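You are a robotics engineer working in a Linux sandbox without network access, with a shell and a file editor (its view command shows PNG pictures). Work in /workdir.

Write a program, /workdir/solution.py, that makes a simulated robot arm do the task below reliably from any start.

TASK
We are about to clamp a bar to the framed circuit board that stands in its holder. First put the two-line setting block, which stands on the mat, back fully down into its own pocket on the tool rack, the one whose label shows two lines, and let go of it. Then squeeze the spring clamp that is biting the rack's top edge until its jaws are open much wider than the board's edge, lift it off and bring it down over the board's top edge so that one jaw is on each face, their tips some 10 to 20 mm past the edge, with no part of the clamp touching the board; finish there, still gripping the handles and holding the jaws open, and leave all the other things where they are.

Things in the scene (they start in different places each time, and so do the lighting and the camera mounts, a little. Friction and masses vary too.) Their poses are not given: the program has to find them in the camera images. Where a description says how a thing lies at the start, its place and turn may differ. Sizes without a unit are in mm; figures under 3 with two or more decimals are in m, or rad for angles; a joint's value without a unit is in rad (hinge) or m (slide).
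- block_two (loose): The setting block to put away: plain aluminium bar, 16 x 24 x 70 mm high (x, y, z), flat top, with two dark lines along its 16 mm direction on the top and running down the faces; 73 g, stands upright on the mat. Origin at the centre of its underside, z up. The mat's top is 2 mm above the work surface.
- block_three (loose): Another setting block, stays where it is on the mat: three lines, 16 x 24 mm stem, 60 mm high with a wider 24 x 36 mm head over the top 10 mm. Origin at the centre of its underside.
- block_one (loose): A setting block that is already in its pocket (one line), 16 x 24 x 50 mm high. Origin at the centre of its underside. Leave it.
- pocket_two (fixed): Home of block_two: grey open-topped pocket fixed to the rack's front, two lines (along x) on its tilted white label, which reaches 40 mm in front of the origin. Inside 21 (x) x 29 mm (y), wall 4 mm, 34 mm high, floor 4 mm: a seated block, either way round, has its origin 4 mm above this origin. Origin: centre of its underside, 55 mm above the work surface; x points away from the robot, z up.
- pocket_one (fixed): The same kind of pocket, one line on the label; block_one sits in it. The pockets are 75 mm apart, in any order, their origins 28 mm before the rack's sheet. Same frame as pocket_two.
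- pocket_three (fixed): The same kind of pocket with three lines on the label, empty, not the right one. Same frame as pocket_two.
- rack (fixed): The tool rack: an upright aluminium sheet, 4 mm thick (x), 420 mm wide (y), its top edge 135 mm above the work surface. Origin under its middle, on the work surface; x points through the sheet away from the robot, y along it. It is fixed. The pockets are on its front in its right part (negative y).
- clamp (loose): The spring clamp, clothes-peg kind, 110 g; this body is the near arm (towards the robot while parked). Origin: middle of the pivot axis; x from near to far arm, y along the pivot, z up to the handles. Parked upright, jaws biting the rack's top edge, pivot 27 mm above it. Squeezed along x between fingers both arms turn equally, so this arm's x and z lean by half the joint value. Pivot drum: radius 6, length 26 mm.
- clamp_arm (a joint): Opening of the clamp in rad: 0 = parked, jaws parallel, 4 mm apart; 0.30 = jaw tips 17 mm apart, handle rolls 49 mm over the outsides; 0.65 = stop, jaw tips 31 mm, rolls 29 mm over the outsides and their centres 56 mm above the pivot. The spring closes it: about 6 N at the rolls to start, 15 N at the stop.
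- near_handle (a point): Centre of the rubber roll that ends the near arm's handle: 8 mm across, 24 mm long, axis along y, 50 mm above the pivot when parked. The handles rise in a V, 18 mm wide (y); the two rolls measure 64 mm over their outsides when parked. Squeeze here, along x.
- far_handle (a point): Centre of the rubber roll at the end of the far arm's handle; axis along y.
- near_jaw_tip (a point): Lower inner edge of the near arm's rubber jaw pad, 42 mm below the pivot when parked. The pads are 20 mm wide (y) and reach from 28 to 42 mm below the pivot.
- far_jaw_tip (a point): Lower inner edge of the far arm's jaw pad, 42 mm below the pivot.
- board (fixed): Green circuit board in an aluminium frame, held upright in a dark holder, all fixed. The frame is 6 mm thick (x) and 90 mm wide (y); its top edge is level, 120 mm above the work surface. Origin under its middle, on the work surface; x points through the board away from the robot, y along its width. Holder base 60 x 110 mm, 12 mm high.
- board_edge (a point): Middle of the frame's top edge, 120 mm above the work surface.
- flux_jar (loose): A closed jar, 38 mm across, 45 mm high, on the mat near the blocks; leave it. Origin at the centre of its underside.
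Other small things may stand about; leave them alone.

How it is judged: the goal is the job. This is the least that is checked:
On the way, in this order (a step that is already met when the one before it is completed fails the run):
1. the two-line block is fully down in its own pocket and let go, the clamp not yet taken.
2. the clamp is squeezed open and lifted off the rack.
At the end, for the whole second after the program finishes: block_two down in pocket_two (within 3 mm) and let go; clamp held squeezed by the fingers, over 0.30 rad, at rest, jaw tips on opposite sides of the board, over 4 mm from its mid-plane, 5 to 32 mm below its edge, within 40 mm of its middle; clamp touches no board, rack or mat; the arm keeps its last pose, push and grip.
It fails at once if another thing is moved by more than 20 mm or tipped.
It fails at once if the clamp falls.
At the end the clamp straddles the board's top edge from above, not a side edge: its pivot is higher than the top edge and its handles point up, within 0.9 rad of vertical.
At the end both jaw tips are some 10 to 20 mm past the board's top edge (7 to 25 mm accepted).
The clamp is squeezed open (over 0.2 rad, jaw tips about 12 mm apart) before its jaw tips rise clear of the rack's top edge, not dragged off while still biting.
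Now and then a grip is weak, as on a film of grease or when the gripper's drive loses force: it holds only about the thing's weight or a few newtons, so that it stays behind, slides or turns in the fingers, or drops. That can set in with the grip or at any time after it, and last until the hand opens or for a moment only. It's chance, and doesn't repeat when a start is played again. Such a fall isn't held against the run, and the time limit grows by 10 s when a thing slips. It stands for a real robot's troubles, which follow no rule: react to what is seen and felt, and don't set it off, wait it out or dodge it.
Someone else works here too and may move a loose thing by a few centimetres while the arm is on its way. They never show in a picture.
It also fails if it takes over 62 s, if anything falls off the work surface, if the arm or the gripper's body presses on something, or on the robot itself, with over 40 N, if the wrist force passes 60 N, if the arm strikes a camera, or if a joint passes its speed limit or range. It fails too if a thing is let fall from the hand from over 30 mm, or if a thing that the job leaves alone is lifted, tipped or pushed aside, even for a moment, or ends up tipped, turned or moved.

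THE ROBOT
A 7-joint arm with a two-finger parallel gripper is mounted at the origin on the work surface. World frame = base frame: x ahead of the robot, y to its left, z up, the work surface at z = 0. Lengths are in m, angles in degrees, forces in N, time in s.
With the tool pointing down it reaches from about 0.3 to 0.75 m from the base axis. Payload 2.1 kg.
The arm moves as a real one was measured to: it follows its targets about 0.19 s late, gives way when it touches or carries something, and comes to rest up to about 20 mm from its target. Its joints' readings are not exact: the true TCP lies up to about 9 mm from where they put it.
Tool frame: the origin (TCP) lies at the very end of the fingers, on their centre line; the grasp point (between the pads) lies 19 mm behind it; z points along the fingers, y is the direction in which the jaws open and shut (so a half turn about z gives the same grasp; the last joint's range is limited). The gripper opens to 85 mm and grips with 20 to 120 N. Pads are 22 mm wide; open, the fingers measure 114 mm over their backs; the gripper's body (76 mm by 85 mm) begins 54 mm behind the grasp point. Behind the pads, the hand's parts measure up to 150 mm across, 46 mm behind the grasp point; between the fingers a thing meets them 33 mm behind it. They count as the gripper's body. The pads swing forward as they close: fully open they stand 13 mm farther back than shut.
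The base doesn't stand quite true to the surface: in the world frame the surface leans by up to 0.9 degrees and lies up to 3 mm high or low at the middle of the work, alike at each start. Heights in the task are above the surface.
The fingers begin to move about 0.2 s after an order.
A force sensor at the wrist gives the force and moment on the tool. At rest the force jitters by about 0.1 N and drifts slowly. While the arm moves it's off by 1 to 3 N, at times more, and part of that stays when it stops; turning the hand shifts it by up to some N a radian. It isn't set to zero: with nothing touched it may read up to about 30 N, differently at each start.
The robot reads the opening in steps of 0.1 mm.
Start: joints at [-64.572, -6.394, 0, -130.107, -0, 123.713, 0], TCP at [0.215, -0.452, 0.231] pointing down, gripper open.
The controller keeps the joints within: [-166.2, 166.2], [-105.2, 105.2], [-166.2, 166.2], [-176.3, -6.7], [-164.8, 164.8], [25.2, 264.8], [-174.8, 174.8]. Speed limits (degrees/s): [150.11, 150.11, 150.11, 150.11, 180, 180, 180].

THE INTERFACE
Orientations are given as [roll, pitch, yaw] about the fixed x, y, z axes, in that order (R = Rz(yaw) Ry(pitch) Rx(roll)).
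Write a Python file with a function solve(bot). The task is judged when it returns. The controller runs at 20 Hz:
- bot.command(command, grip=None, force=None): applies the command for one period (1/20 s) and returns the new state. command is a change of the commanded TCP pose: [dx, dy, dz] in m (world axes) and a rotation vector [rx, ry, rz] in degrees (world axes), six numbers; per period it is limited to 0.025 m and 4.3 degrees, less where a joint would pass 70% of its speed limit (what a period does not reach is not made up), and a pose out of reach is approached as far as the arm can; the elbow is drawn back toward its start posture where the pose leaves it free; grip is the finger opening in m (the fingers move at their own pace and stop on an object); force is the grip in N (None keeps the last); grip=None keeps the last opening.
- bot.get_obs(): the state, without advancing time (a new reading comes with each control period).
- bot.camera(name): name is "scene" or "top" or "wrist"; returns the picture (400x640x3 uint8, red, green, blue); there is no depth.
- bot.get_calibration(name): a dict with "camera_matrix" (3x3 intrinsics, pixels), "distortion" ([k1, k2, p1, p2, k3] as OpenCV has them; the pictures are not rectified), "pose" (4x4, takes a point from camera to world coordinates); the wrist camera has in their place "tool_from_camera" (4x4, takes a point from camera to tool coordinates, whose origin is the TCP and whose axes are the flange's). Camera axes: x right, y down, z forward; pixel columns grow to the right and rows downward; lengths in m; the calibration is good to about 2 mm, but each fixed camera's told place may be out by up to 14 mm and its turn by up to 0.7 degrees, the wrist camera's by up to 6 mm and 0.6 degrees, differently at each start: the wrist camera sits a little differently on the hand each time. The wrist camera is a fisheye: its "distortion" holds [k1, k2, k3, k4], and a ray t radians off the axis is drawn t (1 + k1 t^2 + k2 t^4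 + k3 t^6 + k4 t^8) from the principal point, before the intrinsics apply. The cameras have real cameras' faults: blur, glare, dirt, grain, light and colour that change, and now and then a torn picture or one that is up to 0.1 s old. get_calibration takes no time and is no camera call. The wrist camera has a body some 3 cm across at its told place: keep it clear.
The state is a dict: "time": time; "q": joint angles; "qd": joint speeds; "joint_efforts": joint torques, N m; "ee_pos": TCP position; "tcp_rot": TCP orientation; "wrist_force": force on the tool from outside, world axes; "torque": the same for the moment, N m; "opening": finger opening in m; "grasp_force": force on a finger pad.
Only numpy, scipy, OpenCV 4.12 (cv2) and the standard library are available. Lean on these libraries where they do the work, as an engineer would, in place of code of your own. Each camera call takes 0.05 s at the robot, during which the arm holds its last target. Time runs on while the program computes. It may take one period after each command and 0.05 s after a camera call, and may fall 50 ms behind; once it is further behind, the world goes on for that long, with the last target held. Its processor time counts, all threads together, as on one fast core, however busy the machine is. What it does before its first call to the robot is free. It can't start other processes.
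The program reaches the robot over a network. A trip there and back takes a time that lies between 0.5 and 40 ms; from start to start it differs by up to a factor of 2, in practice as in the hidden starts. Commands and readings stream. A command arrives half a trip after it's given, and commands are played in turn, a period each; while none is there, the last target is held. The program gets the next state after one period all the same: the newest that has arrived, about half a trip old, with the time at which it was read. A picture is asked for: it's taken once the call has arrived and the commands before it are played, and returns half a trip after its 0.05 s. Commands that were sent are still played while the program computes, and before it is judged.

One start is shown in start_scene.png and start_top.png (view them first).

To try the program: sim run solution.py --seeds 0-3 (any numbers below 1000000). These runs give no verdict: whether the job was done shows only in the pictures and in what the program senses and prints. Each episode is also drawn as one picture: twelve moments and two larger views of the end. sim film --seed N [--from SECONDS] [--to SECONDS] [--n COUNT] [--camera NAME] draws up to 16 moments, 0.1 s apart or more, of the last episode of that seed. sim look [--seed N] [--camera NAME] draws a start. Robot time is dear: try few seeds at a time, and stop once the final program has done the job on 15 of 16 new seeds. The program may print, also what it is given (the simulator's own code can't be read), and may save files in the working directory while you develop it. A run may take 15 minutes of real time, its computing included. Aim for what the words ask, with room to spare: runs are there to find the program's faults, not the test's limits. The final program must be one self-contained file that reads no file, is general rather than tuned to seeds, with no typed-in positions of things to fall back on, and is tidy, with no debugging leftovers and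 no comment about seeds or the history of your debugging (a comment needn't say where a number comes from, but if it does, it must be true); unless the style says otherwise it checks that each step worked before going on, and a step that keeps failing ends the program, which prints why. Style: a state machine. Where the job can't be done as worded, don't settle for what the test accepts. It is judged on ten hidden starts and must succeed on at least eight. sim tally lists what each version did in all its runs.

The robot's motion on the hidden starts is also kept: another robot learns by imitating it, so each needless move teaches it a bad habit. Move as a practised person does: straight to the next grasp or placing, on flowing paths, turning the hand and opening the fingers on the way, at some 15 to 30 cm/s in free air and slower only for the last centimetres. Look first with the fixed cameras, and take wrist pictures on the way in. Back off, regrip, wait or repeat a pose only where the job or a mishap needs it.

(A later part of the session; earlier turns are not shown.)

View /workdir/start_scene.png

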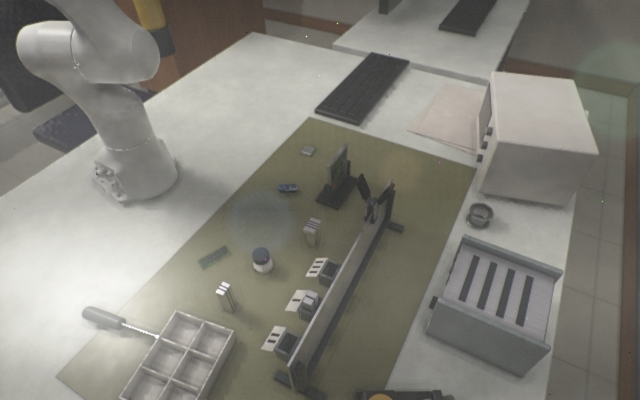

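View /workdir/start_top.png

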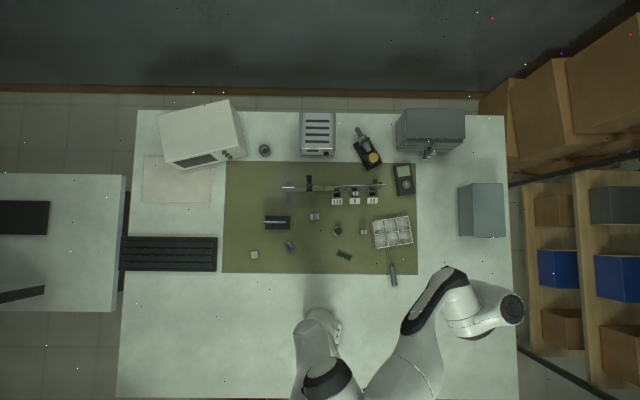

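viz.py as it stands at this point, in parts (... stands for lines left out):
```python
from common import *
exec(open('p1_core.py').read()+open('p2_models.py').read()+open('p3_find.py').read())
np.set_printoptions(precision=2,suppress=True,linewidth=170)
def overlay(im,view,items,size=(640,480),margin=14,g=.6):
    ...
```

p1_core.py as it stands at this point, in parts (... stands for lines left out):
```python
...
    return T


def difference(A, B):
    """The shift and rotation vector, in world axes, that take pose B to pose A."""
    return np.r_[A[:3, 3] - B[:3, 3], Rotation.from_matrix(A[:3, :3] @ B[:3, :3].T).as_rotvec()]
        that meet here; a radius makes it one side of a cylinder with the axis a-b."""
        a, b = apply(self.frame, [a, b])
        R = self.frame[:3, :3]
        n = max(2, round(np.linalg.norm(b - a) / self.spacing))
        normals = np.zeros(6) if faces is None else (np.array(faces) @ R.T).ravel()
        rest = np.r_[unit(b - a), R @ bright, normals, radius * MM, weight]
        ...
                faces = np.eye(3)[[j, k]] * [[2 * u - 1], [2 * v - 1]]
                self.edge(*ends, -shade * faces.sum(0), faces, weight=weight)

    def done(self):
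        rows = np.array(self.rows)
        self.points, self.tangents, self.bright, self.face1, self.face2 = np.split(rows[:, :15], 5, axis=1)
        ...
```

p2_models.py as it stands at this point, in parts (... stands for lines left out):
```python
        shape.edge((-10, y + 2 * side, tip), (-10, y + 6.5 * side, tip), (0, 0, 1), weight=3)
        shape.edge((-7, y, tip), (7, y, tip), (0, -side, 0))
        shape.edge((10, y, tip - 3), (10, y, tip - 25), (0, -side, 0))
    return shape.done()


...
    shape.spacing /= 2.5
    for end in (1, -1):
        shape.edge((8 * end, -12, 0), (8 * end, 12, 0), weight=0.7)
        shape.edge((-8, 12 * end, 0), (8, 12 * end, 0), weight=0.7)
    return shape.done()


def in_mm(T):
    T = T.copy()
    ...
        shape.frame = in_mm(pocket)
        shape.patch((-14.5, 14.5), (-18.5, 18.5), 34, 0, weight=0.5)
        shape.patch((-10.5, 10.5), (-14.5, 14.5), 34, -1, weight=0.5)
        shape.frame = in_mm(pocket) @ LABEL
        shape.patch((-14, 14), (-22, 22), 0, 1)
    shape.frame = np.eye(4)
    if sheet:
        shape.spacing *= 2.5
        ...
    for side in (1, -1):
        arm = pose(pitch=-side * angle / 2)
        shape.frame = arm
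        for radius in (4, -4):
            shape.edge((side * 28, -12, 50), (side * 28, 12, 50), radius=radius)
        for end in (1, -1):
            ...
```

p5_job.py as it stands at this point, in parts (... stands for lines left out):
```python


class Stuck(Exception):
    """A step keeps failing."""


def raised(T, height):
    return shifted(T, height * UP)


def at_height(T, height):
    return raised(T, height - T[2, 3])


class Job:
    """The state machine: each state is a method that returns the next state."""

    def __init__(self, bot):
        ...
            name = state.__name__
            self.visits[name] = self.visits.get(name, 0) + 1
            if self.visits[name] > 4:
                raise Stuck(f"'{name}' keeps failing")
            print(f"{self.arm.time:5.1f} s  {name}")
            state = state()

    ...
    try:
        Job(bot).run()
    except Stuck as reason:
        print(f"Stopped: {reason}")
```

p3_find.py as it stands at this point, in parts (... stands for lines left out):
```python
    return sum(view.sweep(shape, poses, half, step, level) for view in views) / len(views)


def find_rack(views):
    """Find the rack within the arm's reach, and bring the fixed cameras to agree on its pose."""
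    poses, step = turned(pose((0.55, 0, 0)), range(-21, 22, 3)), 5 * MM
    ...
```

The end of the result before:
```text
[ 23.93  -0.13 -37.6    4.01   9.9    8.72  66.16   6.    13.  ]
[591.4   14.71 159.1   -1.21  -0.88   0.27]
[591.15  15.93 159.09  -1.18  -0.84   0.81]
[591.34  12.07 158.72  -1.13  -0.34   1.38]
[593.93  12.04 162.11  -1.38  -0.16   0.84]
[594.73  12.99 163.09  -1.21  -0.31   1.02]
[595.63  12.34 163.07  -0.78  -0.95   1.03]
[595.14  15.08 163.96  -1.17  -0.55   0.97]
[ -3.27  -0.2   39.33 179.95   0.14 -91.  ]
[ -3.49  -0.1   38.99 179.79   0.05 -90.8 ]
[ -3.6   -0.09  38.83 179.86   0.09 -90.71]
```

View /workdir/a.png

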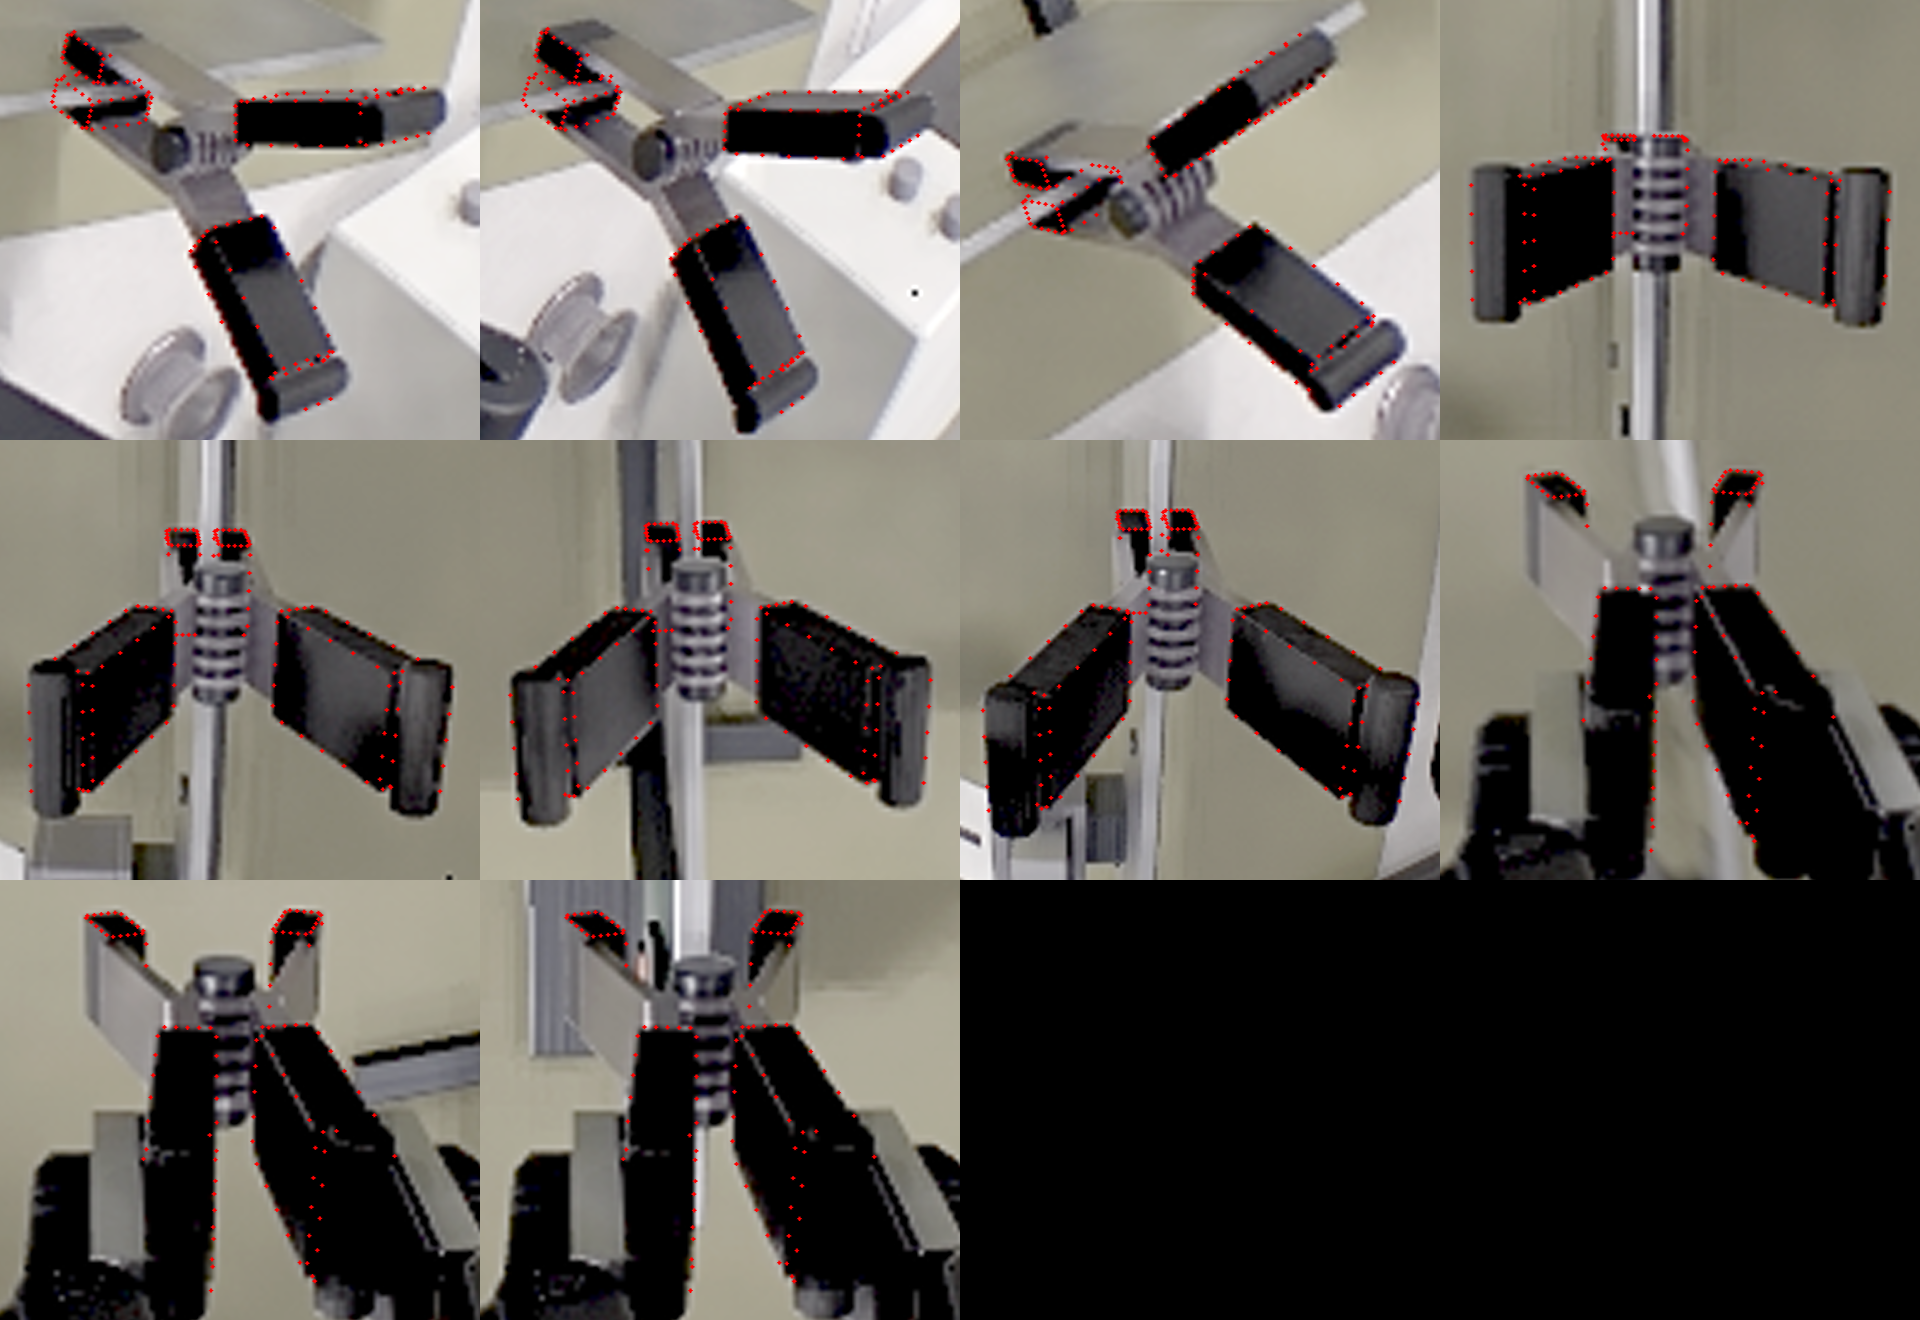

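```bash
cd /workdir; python3 - <<'E'
s=open('p1_core.py').read()
s=s.replace("n = max(2, round(np.linalg.norm(b - a) / self.spacing))","n = max(1, round(np.linalg.norm(b - a) / self.spacing + 0.3))")
s=s.replace('''    def done(self):''','''    def rod(self, x, z, radius, half, shade=0, weight=1.0):
        """A cylinder along y."""
        self.solid((x - 0.8 * radius, x + 0.8 * radius), (-half, half), (z - 0.8 * radius, z + 0.8 * radius))
        for side in (1, -1):
            self.edge((x, -half, z), (x, half, z), radius=side * radius, weight=weight)
            for angle in np.arange(8) * np.pi / 4:
                out = np.array([np.cos(angle), 0, np.sin(angle)])
                at, along, end = (x, side * half, z) + radius * out, np.cross(out, (0, 0.3, 0)), (0, side, 0)
                self.edge(at - along, at + along, -shade * (out + end), (out, end), weight=weight * 3 / self.spacing)

    def done(self):''')
open('p1_core.py','w').write(s)
s=open('p2_models.py').read()
a=s.index('        for radius in (4, -4):');b=s.index('    return shape.done()',a)
s=s[:a]+'''        shape.rod(side * 28, 50, 4, 12, -1)
        shape.box((side * 2, side * 8.7), (-10, 10), (-42, -28), -1)
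        shape.solid((side * 8.7, side * 10.7), (-9, 9), (-42, 0))
        shape.frame = arm @ pose((side * 28, 0, 50), pitch=side * 24 * DEG)
        shape.box((-4, 4), (-10, 10), (-37.6, -3), -1, along=(2,))
        shape.patch((-4, 4), (-10, 10), -37.6, -1)
    shape.frame = np.eye(4)
    shape.rod(0, 0, 5.5, 13, -1, weight=0.3)
'''+s[b:]
s=s.replace('''        shape.edge((-8, 12 * end, 0), (8, 12 * end, 0), weight=0.7)
''','''        shape.edge((-8, 12 * end, 0), (8, 12 * end, 0), weight=0.7)
        for line in lines:
            shape.edge((8 * end, line - 1, 0), (8 * end, line + 1, 0), weight=3 / spacing)
''')
s=s.replace('''        shape.frame = in_mm(pocket) @ LABEL
        shape.patch((-14, 14), (-22, 22), 0, 1)
''','''        shape.solid((-14.5, -10.5), (-18.5, 18.5), (0, 34))
        shape.frame = in_mm(pocket) @ LABEL
        shape.patch((-14, 14), (-22, 22), 0, 1)
        shape.solid((-14, 14), (-22, 22), (-1.5, 0))
''')
open('p2_models.py','w').write(s)

s=open('p4_arm.py').read()
s=s.replace("AL,EPS,KI,KP,TV,SM=.85,.15,1.5,.3,.2,.6\n","PICTURE_AGE = 0.05\n")
s=s.replace("solver @ (shortfall + TV * self.velocity) + TV * elbow","solver @ shortfall + 0.3 * (solver @ self.velocity + elbow)").replace("SM * (np.tanh(wanted / (EPS * DEG))","0.8 * (np.tanh(wanted / (0.12 * DEG))").replace("AL * JOINT","0.8 * JOINT").replace("KI * PERIOD","2.2 * PERIOD").replace("KP * shortfall","0.7 * shortfall")
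s=s.replace('''        times, poses = zip(*self.trail)
        path = np.array([difference(T, self.tool) for T in poses])
        shortfall = np.array([np.interp(self.time - LAG, times, column) for column in path.T])
''','''        shortfall = self.shortfall()
''')
s=s.replace('''    def update_trim''','''    def shortfall(self):
        """From the hand to where it ought to be by now."""
        return difference(pose_at(self.trail, self.time - LAG), self.tool)

    def update_trim''')
s=s.replace('''class Arm:''','''def pose_at(history, time):
    """Interpolate in a list of (time, pose)."""
    place = np.interp(time, [t for t, _ in history], np.arange(len(history)))
    before, after = history[int(place)][1], history[int(np.ceil(place))][1]
    return moved(before, difference(after, before) * (place % 1))


class Arm:''')
s=s.replace("        self.read(bot.get_obs())\n        self.lead","        self.track = deque(maxlen=8)\n        self.read(bot.get_obs())\n        self.lead")
s=s.replace('''        self.squeeze = state["grasp_force"]
''','''        self.squeeze = state["grasp_force"]
        self.track.append((self.time, self.tool))

    @property
    def speed(self):
        return distance(self.tool, pose_at(self.track, self.time - 0.1)) / 0.1
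''')
s=s.replace('''while not self.near(goal, length, angle) and self.time''','''while (self.speed > 0.02 or not self.near(goal, length, angle)) and self.time''')
s=s.replace('''        return View(picture, self.lens, self.tool @ self.mount, placed(hand_solids(self.opening), self.tool))''','''        tool = pose_at(self.track, self.time - PICTURE_AGE)
        self.looked = self.time
        return View(picture, self.lens, tool @ self.mount, placed(hand_solids(self.opening), tool))''')
s=s.replace("        self.order = {}\n        self.lens","        self.order = {}\n        self.looked = self.time\n        self.lens")
s=s.replace('''    def look(self)''','''    @property
    def look_due(self):
        return self.time > self.looked + 0.28

    def tool_in(self, view):
        """Where the tool was when this wrist picture was taken."""
        return view.pose @ inverse(self.mount)

    def look(self)''')
s=s.replace('''        self.lead = self.tool.copy()
        self.trail.clear()''','''        self.lead, self.trim = self.tool.copy(), self.trim - self.push
        self.trail.clear()''') if False else s
s=s.replace('''    def halt(self):
        """Stop where the hand is now."""
        self.velocity[:] = 0
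        self.lead = self.tool.copy()
        self.trail.clear()
        self.trail.append((self.time, self.lead))
''','''    def lower(self, goal, speed):
        """Go down to goal() until the hand is held up; tells whether it was."""
        resting, learnt, arrived = self.force[2], self.learnt, None
        while arrived is None or self.time < arrived + 0.3:
            self.step(goal(), speed)
            push, behind = self.force[2] - resting, -self.shortfall()[2]
            note('lower', self.tool[2, 3] * 1e3, push, behind * 1e3)
            if push > 9 or (push > 2.5 and behind > 2.5 * MM):
                self.velocity, self.learnt = np.zeros(6), learnt
                self.lead = at_height(self.lead, self.tool[2, 3])
                self.trail = deque([(self.time, self.lead)], 12)
                self.step()
                return True
            if arrived is None and self.near(goal(), 1 * MM, 1 * DEG, self.lead):
                arrived = self.time
        return False
''')
open('p4_arm.py','w').write(s)
s=open('p1_core.py').read()
s=s.replace('''def difference(''','''def raised(T, height):
    return shifted(T, height * UP)


def at_height(T, height):
    return raised(T, height - T[2, 3])


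def difference(''')
open('p1_core.py','w').write(s)
E
cat > p5_job.py <<'E'

# ---------------------------------------------------------------- the job

BLOCK_GRIP = pose((0, 0, BLOCK_HEIGHT - 27 * MM)) @ HAND_DOWN
CLAMP_GRIP = pose((0, 0, 50 * MM - 19 * MM - pad_setback(64 * MM)), -np.pi / 2) @ HAND_DOWN
BLOCK_OPENING, FULL_OPENING = 48 * MM, 85 * MM
BLOCK_FORCE, CLAMP_FORCE = 60, 40
CLAMP_OPEN = clamp_shape(3, 0.66)
JAW_REACH = 39 * MM
JAW_DEPTH = 15 * MM


def note(*a): pass


class Stuck(Exception):
    """A step keeps failing."""


class Held:
    """A thing between the pads, where it can only slide along them and turn about the closing axis."""

    def __init__(self, shape, in_tool, pinch, closing_axis):
        self.shape, self.pinch = shape, np.array(pinch)
        self.slack = np.array([0.004, 0.004, 0.003, 0.03, 0.03, 0.005])
        self.slack[closing_axis], self.slack[4 - closing_axis] = 0.001, 0.005
        at = apply(in_tool, pinch) * (1, 0, 1)
        lean = np.arctan2(-in_tool[0, 2], -in_tool[2, 2])
        quarter = np.round(yaw_of(in_tool) / (np.pi / 2)) * np.pi / 2
        self.gripped = pose(at, pitch=lean) @ pose(yaw=quarter, roll=np.pi) @ pose(-self.pinch)
        self.prior = self.pose = self.gripped

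    def displaced(self, ahead, down, turn):
        at = apply(self.pose, self.pinch)
        return pose(at + (ahead, 0, down), pitch=turn) @ pose(-at) @ self.pose

    def update(self, view, tool):
        """Measure its pose in the hand; tells whether it was seen there."""
        def fitted(start, prior):
            return view.fit(self.shape, tool @ start, self.slack, (3, 2, 1.5), self.pinch, tool @ prior)

        match = fitted(self.pose, self.prior)
        starts = [self.displaced(0, down * MM, turn * DEG) for down in (-8, -4, 0, 4, 8, 12, 17) for turn in (-12, 0, 12)]
        start = max(starts, key=lambda T: view.score(self.shape, tool @ T))
        rival = fitted(start, start)
        if rival.score > match.score + 0.06:
            match, self.prior = rival, inverse(tool) @ rival.pose
        note('inhand', Match(inverse(tool) @ match.pose, match.score), view, self.shape, match.pose, round(rival.score, 2))
        if match.score < 0.35:
            return False
        self.pose = inverse(tool) @ match.pose
        return True

    @property
    def slid(self):
        return np.linalg.norm(apply(self.pose, self.pinch) - apply(self.gripped, self.pinch))

    @property
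    def turned(self):
        return np.linalg.norm(difference(self.pose, self.gripped)[3:])

    def tool_for(self, T):
        """The tool pose that puts the thing at pose T."""
        return T @ inverse(self.pose)


class Job:
    """The state machine: each state is a method that returns the next state."""

    def __init__(self, bot):
        self.bot, self.arm = bot, Arm(bot)
        self.visits = {}
        self.rack = self.block = self.board = self.clamp = self.held = None
        self.labels = np.zeros(3)

    def run(self):
        state = self.survey
        while state:
            name = state.__name__
            self.visits[name] = self.visits.get(name, 0) + 1
            if self.visits[name] > 5:
                raise Stuck(f"'{name}' keeps failing")
            print(f"{self.arm.time:5.1f} s  {name}")
            state = state()

    @property
    def pocket(self):
        return self.rack @ POCKETS[self.labels.argmax()]

    # ------------------------------------------------------------ looking

    def fixed_view(self, name):
        a, b, c = (self.bot.camera(name) for _ in range(3))
        median = np.maximum(np.minimum(a, b), np.minimum(np.maximum(a, b), c))
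        lens = self.bot.get_calibration(name)
        return View(median, lens, np.asarray(lens["pose"]))

    def calibrate_mount(self):
        arm = self.arm
        told = np.asarray(arm.lens["tool_from_camera"])
        view, pads = View(self.bot.camera("wrist"), arm.lens, told), pads_shape(arm.opening)
        poses, step = [pose((0, 0, z * MM)) for z in range(-9, 7, 3)], 0.8 * MM
        start = peaks_of(view.sweep(pads, poses, (0.016, 0.012), step, -0.013), poses, step, 1)[0]
        match = view.fit(pads, start.pose, [0.01] * 3 + [0.005] * 3, pivot=told[:3, 3], prior=np.eye(4))
        arm.mount = inverse(match.pose) @ told
        note('mount', match)
        return match.score > 0.5

    def look_holding(self):
        """A wrist picture with the held thing measured in it, and whether that was seen."""
        view = self.arm.look()
        tool = self.arm.tool_in(view)
        hand = view.blockers
        view.blockers = hand + placed(RACK.solids, self.rack)
        seen = self.held.update(view, tool)
        view.blockers = hand + placed(self.held.shape.solids, tool @ self.held.pose)
        return view, seen

    def see_rack(self, view, half, shape):
        start = nearby(view, RACK_ROUGH, turned(self.rack, (0,)), half, 0.085)
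        match = view.fit(shape, start, [0.01] * 3 + [0.02] * 3, pivot=(-0.04, -0.09, 0.085))
        note('rack', match, view, shape)
        if match.score < 0.5:
            return False
        correction = match.pose @ inverse(self.rack)
        self.rack, self.board, self.clamp = match.pose, correction @ self.board, correction @ self.clamp
        self.labels += two_line_evidence(view, self.rack)
        return True

    def see_block(self, half, least):
        view = self.arm.look()
        centre = pose((*self.block[:2, 3], self.rack[2, 3] + MAT), yaw_of(self.block))
        match = find_block([view], self.rack, centre, (half, half), 2.5 * MM)
        note('block', match, view, BLOCK)
        if match.score > least:
            self.block = match.pose
        return match.score > least

    def see_clamp(self, half):
        view = self.arm.look()
        view.blockers += placed(RACK.solids, self.rack)
        start = nearby(view, CLAMP_ROUGH, [self.clamp], half, 0.2)
        match = view.fit(CLAMP, start, (0.005, 0.005, 0.005, 0.02, 0.02, 0.02), pivot=(0, 0, 0.04))
        note('clamp', match, view, CLAMP)
        if match.score > 0.42:
            self.clamp = match.pose
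        return match.score > 0.42

    def see_board(self, view, half):
        start = nearby(view, BOARD_ROUGH, turned(self.board, (-4, 0, 4)), half, 0.06)
        match = view.fit(BOARD, start, [0.01] * 3 + [0.01, 0.01, 0.05], (5, 4, 3, 2, 1.5), pivot=(0, 0, BOARD_TOP))
        note('board', match, view, BOARD, 'top', apply(match.pose, (0, 0, BOARD_TOP)) * 1e3)
        if match.score > 0.5:
            self.board = match.pose
        return match.score > 0.5

    # ------------------------------------------------------------ states: the block

    def survey(self):
        if not self.calibrate_mount():
            return self.survey
        views = [self.fixed_view("scene"), self.fixed_view("top")]
        rack = find_rack(views)
        self.rack = rack.pose
        self.labels = sum(two_line_evidence(view, self.rack) for view in views)
        clamp = find_clamp(views, self.rack)
        for view in views:
            view.blockers = placed(RACK.solids, self.rack)
        block = find_block(views, self.rack, self.rack @ pose((-0.17, 0, MAT)), (0.1, 0.3), 3 * MM, tries=10)
        board = find_board(views, self.rack)
        self.block, self.board, self.clamp = block.pose, board.pose, clamp.pose
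        note('survey', rack, block, board, clamp, self.labels)
        if rack.score < 0.4 or min(block.score, board.score, clamp.score) < 0.15:
            return self.survey
        return self.reach_block

    def block_grip(self):
        turn = (yaw_of(self.block) - yaw_of(self.rack) + 100 * DEG) % np.pi - 100 * DEG
        top = apply(self.block, (0, 0, BLOCK_HEIGHT))
        return pose(top - BLOCK_HEIGHT * UP, yaw_of(self.rack) + turn) @ BLOCK_GRIP

    def reach_block(self):
        arm = self.arm
        arm.fingers(BLOCK_OPENING)
        far = distance(arm.tool, self.block_grip()) > 0.1

        def route():
            return [raised(self.block_grip(), height * MM) for height in ((85, 42) if far else (42,))]

        for _ in arm.travel(route, corner=35 * MM):
            if arm.look_due and distance(arm.tool, self.block) < 0.25:
                self.see_block(0.06, 0.4)
        arm.settle(route()[-1], 3 * MM, 3 * DEG)
        if not (self.see_block(0.05, 0.5) or self.see_block(0.09, 0.45)):
            return self.search_block
        if not arm.near(route()[-1], 7 * MM, 7 * DEG):
            return self.reach_block
        return self.grip_block

    def search_block(self):
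        self.arm.fingers(FULL_OPENING)
        self.arm.go(at_height(self.arm.lead, 0.25))
        self.arm.look();self.fixed_view('scene')
        raise Stuck("block lost")

    def grip_block(self):
        arm = self.arm
        grip = self.block_grip()
        arm.go(grip, speed=0.1)
        arm.settle(grip, 3 * MM)
        arm.work_fingers(0, BLOCK_FORCE)
        self.block = grip @ inverse(BLOCK_GRIP)
        self.held = Held(BLOCK, inverse(arm.tool) @ self.block, (0, 0, 0.056), 1)
        note('held0', self.held.pose, arm.opening, arm.squeeze)
        if not self.holds_block():
            arm.work_fingers(BLOCK_OPENING)
            return self.reach_block
        return self.carry_block

    def holds_block(self):
        return abs(self.arm.opening - 24 * MM) < 3 * MM

    def over_pocket(self, height):
        return self.held.tool_for(self.pocket @ pose((0, 0, height)))

    def carry_block(self):
        arm, held = self.arm, self.held
        lift = raised(self.block, 95 * MM)
        side = apply(inverse(self.pocket), lift[:3, 3])[1]

        def route():
            front = self.pocket @ pose((-55 * MM, 0.25 * side, POCKET_RIM + 35 * MM))
            return [held.tool_for(lift), held.tool_for(front),
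                    self.over_pocket(POCKET_RIM + 35 * MM), self.over_pocket(POCKET_RIM + 10 * MM)]

        for _ in arm.travel(route):
            if not self.holds_block():
                return self.search_block
            if arm.look_due:
                view, _ = self.look_holding()
                if distance(arm.tool, self.pocket) < 0.17:
                    self.see_rack(view, 0.035, RACK)
                elif held.slid > 8 * MM or held.turned > 8 * DEG:
                    return self.set_block_down
        return self.insert_block

    def set_block_down(self):
        arm, held = self.arm, self.held
        height = max((arm.tool @ held.pose)[2, 3] - self.block[2, 3], 10 * MM)
        for _ in arm.travel(lambda: [held.tool_for(raised(self.block, h)) for h in (height, 10 * MM)]):
            if arm.look_due:
                self.look_holding()
        arm.lower(lambda: held.tool_for(raised(self.block, -8 * MM)), SLOW)
        arm.work_fingers(BLOCK_OPENING)
        return self.reach_block

    def insert_block(self):
        arm, held = self.arm, self.held
        hover = POCKET_RIM + 10 * MM
        arm.settle(self.over_pocket(hover), 2 * MM)
        view, seen = self.look_holding()
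        if not self.holds_block():
            return self.search_block
        if not (self.see_rack(view, 0.012, POCKET_ROW) and seen and arm.near(self.over_pocket(hover), 4 * MM, 2 * DEG)):
            return self.insert_block
        arm.settle(self.over_pocket(hover), 1.5 * MM)
        note('pre', inverse(self.pocket) @ arm.tool @ held.pose)
        touched = arm.lower(lambda: self.over_pocket(POCKET_FLOOR - 8 * MM), SLOW)
        self.look_holding()
        height = (inverse(self.pocket) @ arm.tool @ held.pose)[2, 3]
        note('end', inverse(self.pocket) @ arm.tool @ held.pose, touched)
        if height > POCKET_FLOOR + 10 * MM:
            arm.go(raised(arm.lead, hover - height))
            return self.insert_block
        arm.work_fingers(BLOCK_OPENING)
        return self.leave_block

    def leave_block(self):
        arm = self.arm
        view = arm.look()
        view.blockers += placed(RACK.solids, self.rack)
        seat = self.pocket @ pose((0, 0, POCKET_FLOOR))
        match = view.fit(BLOCK, nearby(view, BLOCK_ROUGH, [seat], 4 * MM, 0.13, 1 * MM), (0.002, 0.002, 0.002, 0.02, 0.02, 0.05), pivot=(0, 0, BLOCK_HEIGHT))
        note('seat', Match(inverse(seat) @ match.pose, match.score), view, BLOCK, match.pose)
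        return self.reach_clamp

    # ------------------------------------------------------------ states: the clamp

    def reach_clamp(self):
        arm = self.arm
        far = distance(arm.tool, self.clamp) > 0.09
        out = raised(arm.lead, 75 * MM)

        def route():
            grip = self.clamp @ CLAMP_GRIP
            before = shifted(raised(grip, 48 * MM), -0.06 * self.rack[:3, 1])
            return ([out, before, raised(grip, 48 * MM)] if far else []) + [raised(grip, 26 * MM)]

        for _ in arm.travel(route):
            if arm.tool[2, 3] > self.rack[2, 3] + RACK_TOP + 25 * MM:
                arm.fingers(FULL_OPENING)
            if arm.look_due and distance(arm.tool, self.clamp) < 0.13:
                self.see_clamp((0.02, 0.05))
        arm.settle(route()[-1], 3 * MM, 3 * DEG)
        if not self.see_clamp((0.02, 0.05)):
            return self.search_clamp
        if not arm.near(route()[-1], 7 * MM, 5 * DEG):
            return self.reach_clamp
        return self.grip_clamp

    def search_clamp(self):
        self.arm.fingers(FULL_OPENING)
        self.arm.go(at_height(self.arm.lead, 0.28))
        self.arm.look();self.fixed_view('scene')
        raise Stuck("clamp lost")

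    def holds_clamp(self):
        return 22 * MM < self.arm.opening < 36 * MM

    def grip_clamp(self):
        arm = self.arm
        grip = self.clamp @ CLAMP_GRIP
        arm.go(grip, speed=0.1)
        arm.settle(grip, 2 * MM)
        arm.work_fingers(0, CLAMP_FORCE)
        self.held = Held(CLAMP_OPEN, inverse(arm.tool) @ self.clamp @ pose((0, 0, -11 * MM)), (0, 0, 0.056), 0)
        note('held0', self.held.pose, arm.opening, arm.squeeze)
        if not (self.holds_clamp() and self.look_holding()[1]):
            arm.work_fingers(FULL_OPENING)
            return self.reach_clamp
        return self.carry_clamp

    def over_board(self, height, along=0.0):
        """The tool pose that has the jaw tips at this height over the board's edge."""
        return self.held.tool_for(self.board @ pose((0, along, BOARD_TOP + JAW_REACH + height)))

    def carry_clamp(self):
        arm, held = self.arm, self.held
        lift = raised(self.clamp, 55 * MM)
        for _ in arm.travel(lambda: [held.tool_for(lift), self.over_board(32 * MM, -0.055)], corner=20 * MM):
            if not self.holds_clamp():
                return self.search_clamp
            if arm.look_due:
                view, _ = self.look_holding()
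                if distance(arm.tool, self.over_board(32 * MM)) < 0.17:
                    self.see_board(view, 0.03)
        return self.straddle_board

    def straddle_board(self):
        arm = self.arm
        arm.settle(self.over_board(32 * MM, -0.055), 8 * MM, 3 * DEG)
        view, _ = self.look_holding()
        if not self.see_board(view, 0.015):
            return self.straddle_board
        for _ in arm.travel(lambda: [self.over_board(20 * MM), self.over_board(-JAW_DEPTH)], 0.1, 15 * MM):
            if not self.holds_clamp():
                return self.search_clamp
            if arm.look_due:
                self.look_holding()
        return self.check_clamp

    def check_clamp(self):
        arm = self.arm
        arm.settle(self.over_board(-JAW_DEPTH), 1.5 * MM)
        view, _ = self.look_holding()
        note('rel', inverse(self.board) @ arm.tool @ self.held.pose, arm.force)
        board = self.board
        self.see_board(view, 0.006)
        self.board = board
        return None


def solve(bot):
    try:
        Job(bot).run()
    except Stuck as reason:
        print(f"Stopped: {reason}")
E
python3 - <<'E'
s=open('/workdir/p3_find.py').read()
s=s.replace('''def find_rack''','''def nearby(view, shape, poses, half, level, step=2 * MM):
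    """The best of these poses, shifted by up to half."""
    return peaks_of(view.sweep(shape, poses, np.broadcast_to(half, 2), step, level), poses, step, 1)[0].pose


def find_rack''',1)
open('/workdir/p3_find.py','w').write(s)
E
cat > touch.py <<'E'

_run=Job.run
def _r(s):
    _run(s);arm=s.arm;T=arm.tool.copy();f=arm.force[2];rec=[]
    g=raised(arm.lead,-.04)
    for k in range(70):
        arm.step(g,.015);rec.append(((T[2,3]-arm.tool[2,3])*1e3,arm.force[2]-f))
        if rec[-1][1]>5: break
    d=[r[0] for r in rec if r[1]>1.5];note('touch',np.array(rec[-14:]).T)
    _print('TRUE DEPTH',round(33-d[0],1) if d else None,'est',round(159-(inverse(s.board)@T@s.held.pose)[2,3]*1e3,1))
Job.run=_r
E
./run.sh 0-3 touch.py; python3 rep.py 0 | grep -v lower
```

View /workdir/a.png

```text

seed 0: ran (23.68 s, 1.22 s of it while the program computed)
  peaks (forces smoothed over 0.04 s; joint_speed as a share of its limit): {'wrist_N': 7.77, 'joint_speed': 0.54}
  printed: |0.0 survey |0.0 reach_block |4.7 grip_block |6.4 carry_block |9.8 insert_block |12.0 leave_block |12.1 reach_clamp |14.7 grip_clamp |16.3 carry_clamp |19.1 straddle_board |20.5 check_clamp
    TRUE DEPTH 17.3 est 15.1
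seed 1: ran (22.18 s, 1.46 s of it while the program computed)
  peaks (forces smoothed over 0.04 s; joint_speed as a share of its limit): {'wrist_N': 5.24, 'joint_speed': 0.53}
  printed: |0.0 survey |0.0 reach_block |4.5 grip_block |5.9 carry_block |8.4 insert_block |11.2 leave_block |11.2 reach_clamp |13.8 grip_clamp |15.5 carry_clamp |17.8 straddle_board |19.1 check_clamp
    TRUE DEPTH 15.3 est 15.9
seed 2: ran (22.35 s, 1.18 s of it while the program computed)
  peaks (forces smoothed over 0.04 s; joint_speed as a share of its limit): {'wrist_N': 7.73, 'joint_speed': 0.56}; upsets: ['block_two was moved 19 mm at 3.1 s']
  printed: |0.0 survey |0.0 reach_block |4.5 grip_block |5.9 carry_block |9.0 insert_block |11.1 leave_block |11.1 reach_clamp |14.0 grip_clamp |15.6 carry_clamp |17.7 straddle_board |19.1 check_clamp
    TRUE DEPTH 13.7 est 14.2
seed 3: ran (21.99 s, 1.27 s of it while the program computed)
  peaks (forces smoothed over 0.04 s; joint_speed as a share of its limit): {'wrist_N': 7.86, 'joint_speed': 0.55}; upsets: ['block_two was moved 25 mm at 2.7 s']
  printed: |0.0 survey |0.0 reach_block |4.8 grip_block |6.2 carry_block |9.3 insert_block |11.4 leave_block |11.4 reach_clamp |13.9 grip_clamp |15.5 carry_clamp |17.9 straddle_board |19.2 check_clamp
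    TRUE DEPTH 19.4 est 16.0
seed 0 drawn, picture: /workdir/pics/film_24_0.png
seed 1 drawn, picture: /workdir/pics/film_24_1.png
seed 2 drawn, picture: /workdir/pics/film_24_2.png
seed 3 drawn, picture: /workdir/pics/film_24_3.png
4 run
0.00 #   0.0 s  survey
0.00 mount [ 4.21 -2.12 -2.95 -0.13  0.02 -0.18] 0.92
0.00 survey [639.83 -79.     0.     0.     0.    -6.9 ] 0.73 [435.78  85.2    1.82   0.02  -0.01 -22.32] 0.39 [420. 265.   0.   0.   0.   4.] 0.5 [655.45  50.06 162.     0.     0.    -6.9 ] 0.54 [ 6.39 -6.49 -8.42]
0.00 #   0.0 s  reach_block
2.97 block [434.61  88.08   2.07   0.     0.04 -28.33] 0.56
3.33 block [434.43  78.62   1.61   0.01   0.03 -28.65] 0.32
3.67 block [435.85  77.76   2.    -0.01   0.03 -28.49] 0.54
4.03 block [435.77  79.77   0.53  -0.03   0.01 -29.15] 0.73
4.38 block [436.88  76.95   0.27  -0.19  -0.03 -28.11] 0.69
4.68 block [436.37  78.96   0.59  -0.09  -0.   -27.94] 0.75
4.68 #   4.7 s  grip_block
6.38 held0 [  0.43   0.    43.17 180.    -0.11   0.  ] 0.022968 59.28270399570465
6.38 #   6.4 s  carry_block
6.48 inhand [  2.1   -0.31  43.49 179.93   0.92  -0.01] 0.63 0.63
6.84 inhand [  1.94  -0.28  43.52 179.94   0.85  -0.01] 0.62 0.63
7.19 inhand [  2.15  -0.33  43.45 179.94   0.8   -0.  ] 0.52 0.52
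7.54 inhand [  2.13  -0.38  43.63 179.94   1.3   -0.01] 0.65 0.66
7.90 inhand [  2.12  -0.3   43.71 179.92   1.41  -0.01] 0.76 0.76
8.25 inhand [  2.07  -0.3   43.67 179.93   1.4   -0.01] 0.79 0.79
8.60 inhand [  2.14  -0.37  43.83 179.94   1.4   -0.01] 0.76 0.77
8.60 rack [ 641.63 -100.32    5.     -0.17    0.11   -5.89] 0.7
8.95 inhand [  1.97  -0.25  43.44 179.93   1.51  -0.01] 0.78 0.78
8.95 rack [634.73 -89.99   0.01  -1.23   0.29  -6.21] 0.7
9.31 inhand [  2.02  -0.26  43.68 179.91   1.33  -0.  ] 0.79 0.79
9.31 rack [634.73 -89.59  -2.48  -1.22   0.23  -6.36] 0.74
9.66 inhand [  1.96  -0.26  43.31 179.93   1.52   0.  ] 0.8 0.8
9.66 rack [635.22 -89.74  -2.32  -1.42   0.15  -6.39] 0.76
9.81 #   9.8 s  insert_block
10.16 inhand [  1.41  -0.29  43.39 179.92   0.95  -0.01] 0.85 0.86
10.16 rack [635.43 -89.71  -1.9   -1.48   0.21  -6.46] 0.76
10.26 pre [-1.63 -0.3  44.7   0.14  0.52  0.14]
11.52 inhand [  0.36  -0.33  43.16 179.96   0.28  -0.01] 0.8 0.81
11.52 end [-0.26  0.07  2.6   0.01  0.53  0.03] True
12.02 #  12.0 s  leave_block
12.07 seat [-0.89 -0.82 -0.3  -0.16 -0.1   0.57] 0.81
12.07 #  12.1 s  reach_clamp
13.62 clamp [656.88  42.62 156.53  -1.28  -0.26  -6.63] 0.41
13.97 clamp [655.99  42.13 162.15  -1.27  -0.58  -6.75] 0.5
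14.32 clamp [657.04  40.6  162.07  -1.19  -0.57  -7.28] 0.57
14.68 clamp [655.47  40.68 163.78  -1.32  -0.3   -6.8 ] 0.63
14.68 #  14.7 s  grip_clamp
16.23 held0 [   0.13    0.     37.73 -179.96    0.    -90.  ] 0.026796 42.097556591033936
16.28 inhand [  -1.53    0.43   38.42 -179.74   -0.06  -90.04] 0.57 0.62
16.28 #  16.3 s  carry_clamp
16.63 inhand [  -1.37    0.74   39.3  -179.92   -0.07  -90.02] 0.65 0.66
16.98 inhand [ -1.21   0.66  39.78 179.99  -0.06 -90.02] 0.65 0.67
17.33 inhand [ -1.21   0.56  39.83 179.96  -0.08 -90.01] 0.63 0.66
17.69 inhand [  -1.16    0.59   39.71 -179.95   -0.08  -90.02] 0.66 0.67
18.04 inhand [ -1.13   0.56  39.96 179.93  -0.1  -90.01] 0.68 0.69
18.04 board [419.61 253.95  -2.94  -1.21   0.55   5.37] 0.37 top [420.52 256.59 117.03]
18.39 inhand [ -1.18   0.58  39.88 180.    -0.1  -90.01] 0.64 0.66
18.39 board [412.58 259.6   -4.2   -1.12   0.06   5.63] 0.59 top [412.48 261.94 115.78]
18.75 inhand [ -1.29   0.59  39.59 180.    -0.09 -90.02] 0.66 0.67
18.75 board [422.06 256.42  -1.85  -0.91  -0.46   5.64] 0.64 top [420.92 258.22 118.13]
19.10 inhand [  -1.32    0.61   39.46 -179.98   -0.1   -90.02] 0.66 0.69
19.10 board [423.08 256.48  -2.68  -0.91  -0.87   5.19] 0.78 top [421.1  258.21 117.29]
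19.10 #  19.1 s  straddle_board
19.21 inhand [ -1.34   0.59  39.45 180.    -0.09 -90.02] 0.63 0.66
19.21 board [423.29 256.32  -2.77  -0.91  -1.06   5.37] 0.8 top [420.9  258.01 117.2 ]
19.57 inhand [ -1.26   0.59  39.47 179.97  -0.09 -90.02] 0.64 0.67
19.93 inhand [ -1.14   0.58  39.71 179.9   -0.08 -90.01] 0.64 0.67
20.27 inhand [  -1.2     0.5    39.82 -179.97   -0.07  -90.01] 0.62 0.63
20.48 #  20.5 s  check_clamp
20.78 inhand [  -1.29    0.6    39.6  -179.99   -0.09  -90.01] 0.61 0.63
20.78 rel [ -0.37   1.03 143.88   0.03   0.14   0.07] [  3.24   6.57 -11.66]
20.78 board [423.94 262.14  -4.71  -0.9   -1.1    5.71] 0.75 top [421.46 263.8  115.25]
22.38 touch [[ 9.81 10.63 11.44 12.26 13.07 13.84 14.59 15.31 15.71 15.64 15.63 15.66 15.7  15.74]
 [-0.15 -0.02  0.08  0.25  0.46  0.07  0.22  0.22  3.89  1.75  2.3   2.95  4.15  5.06]]
```

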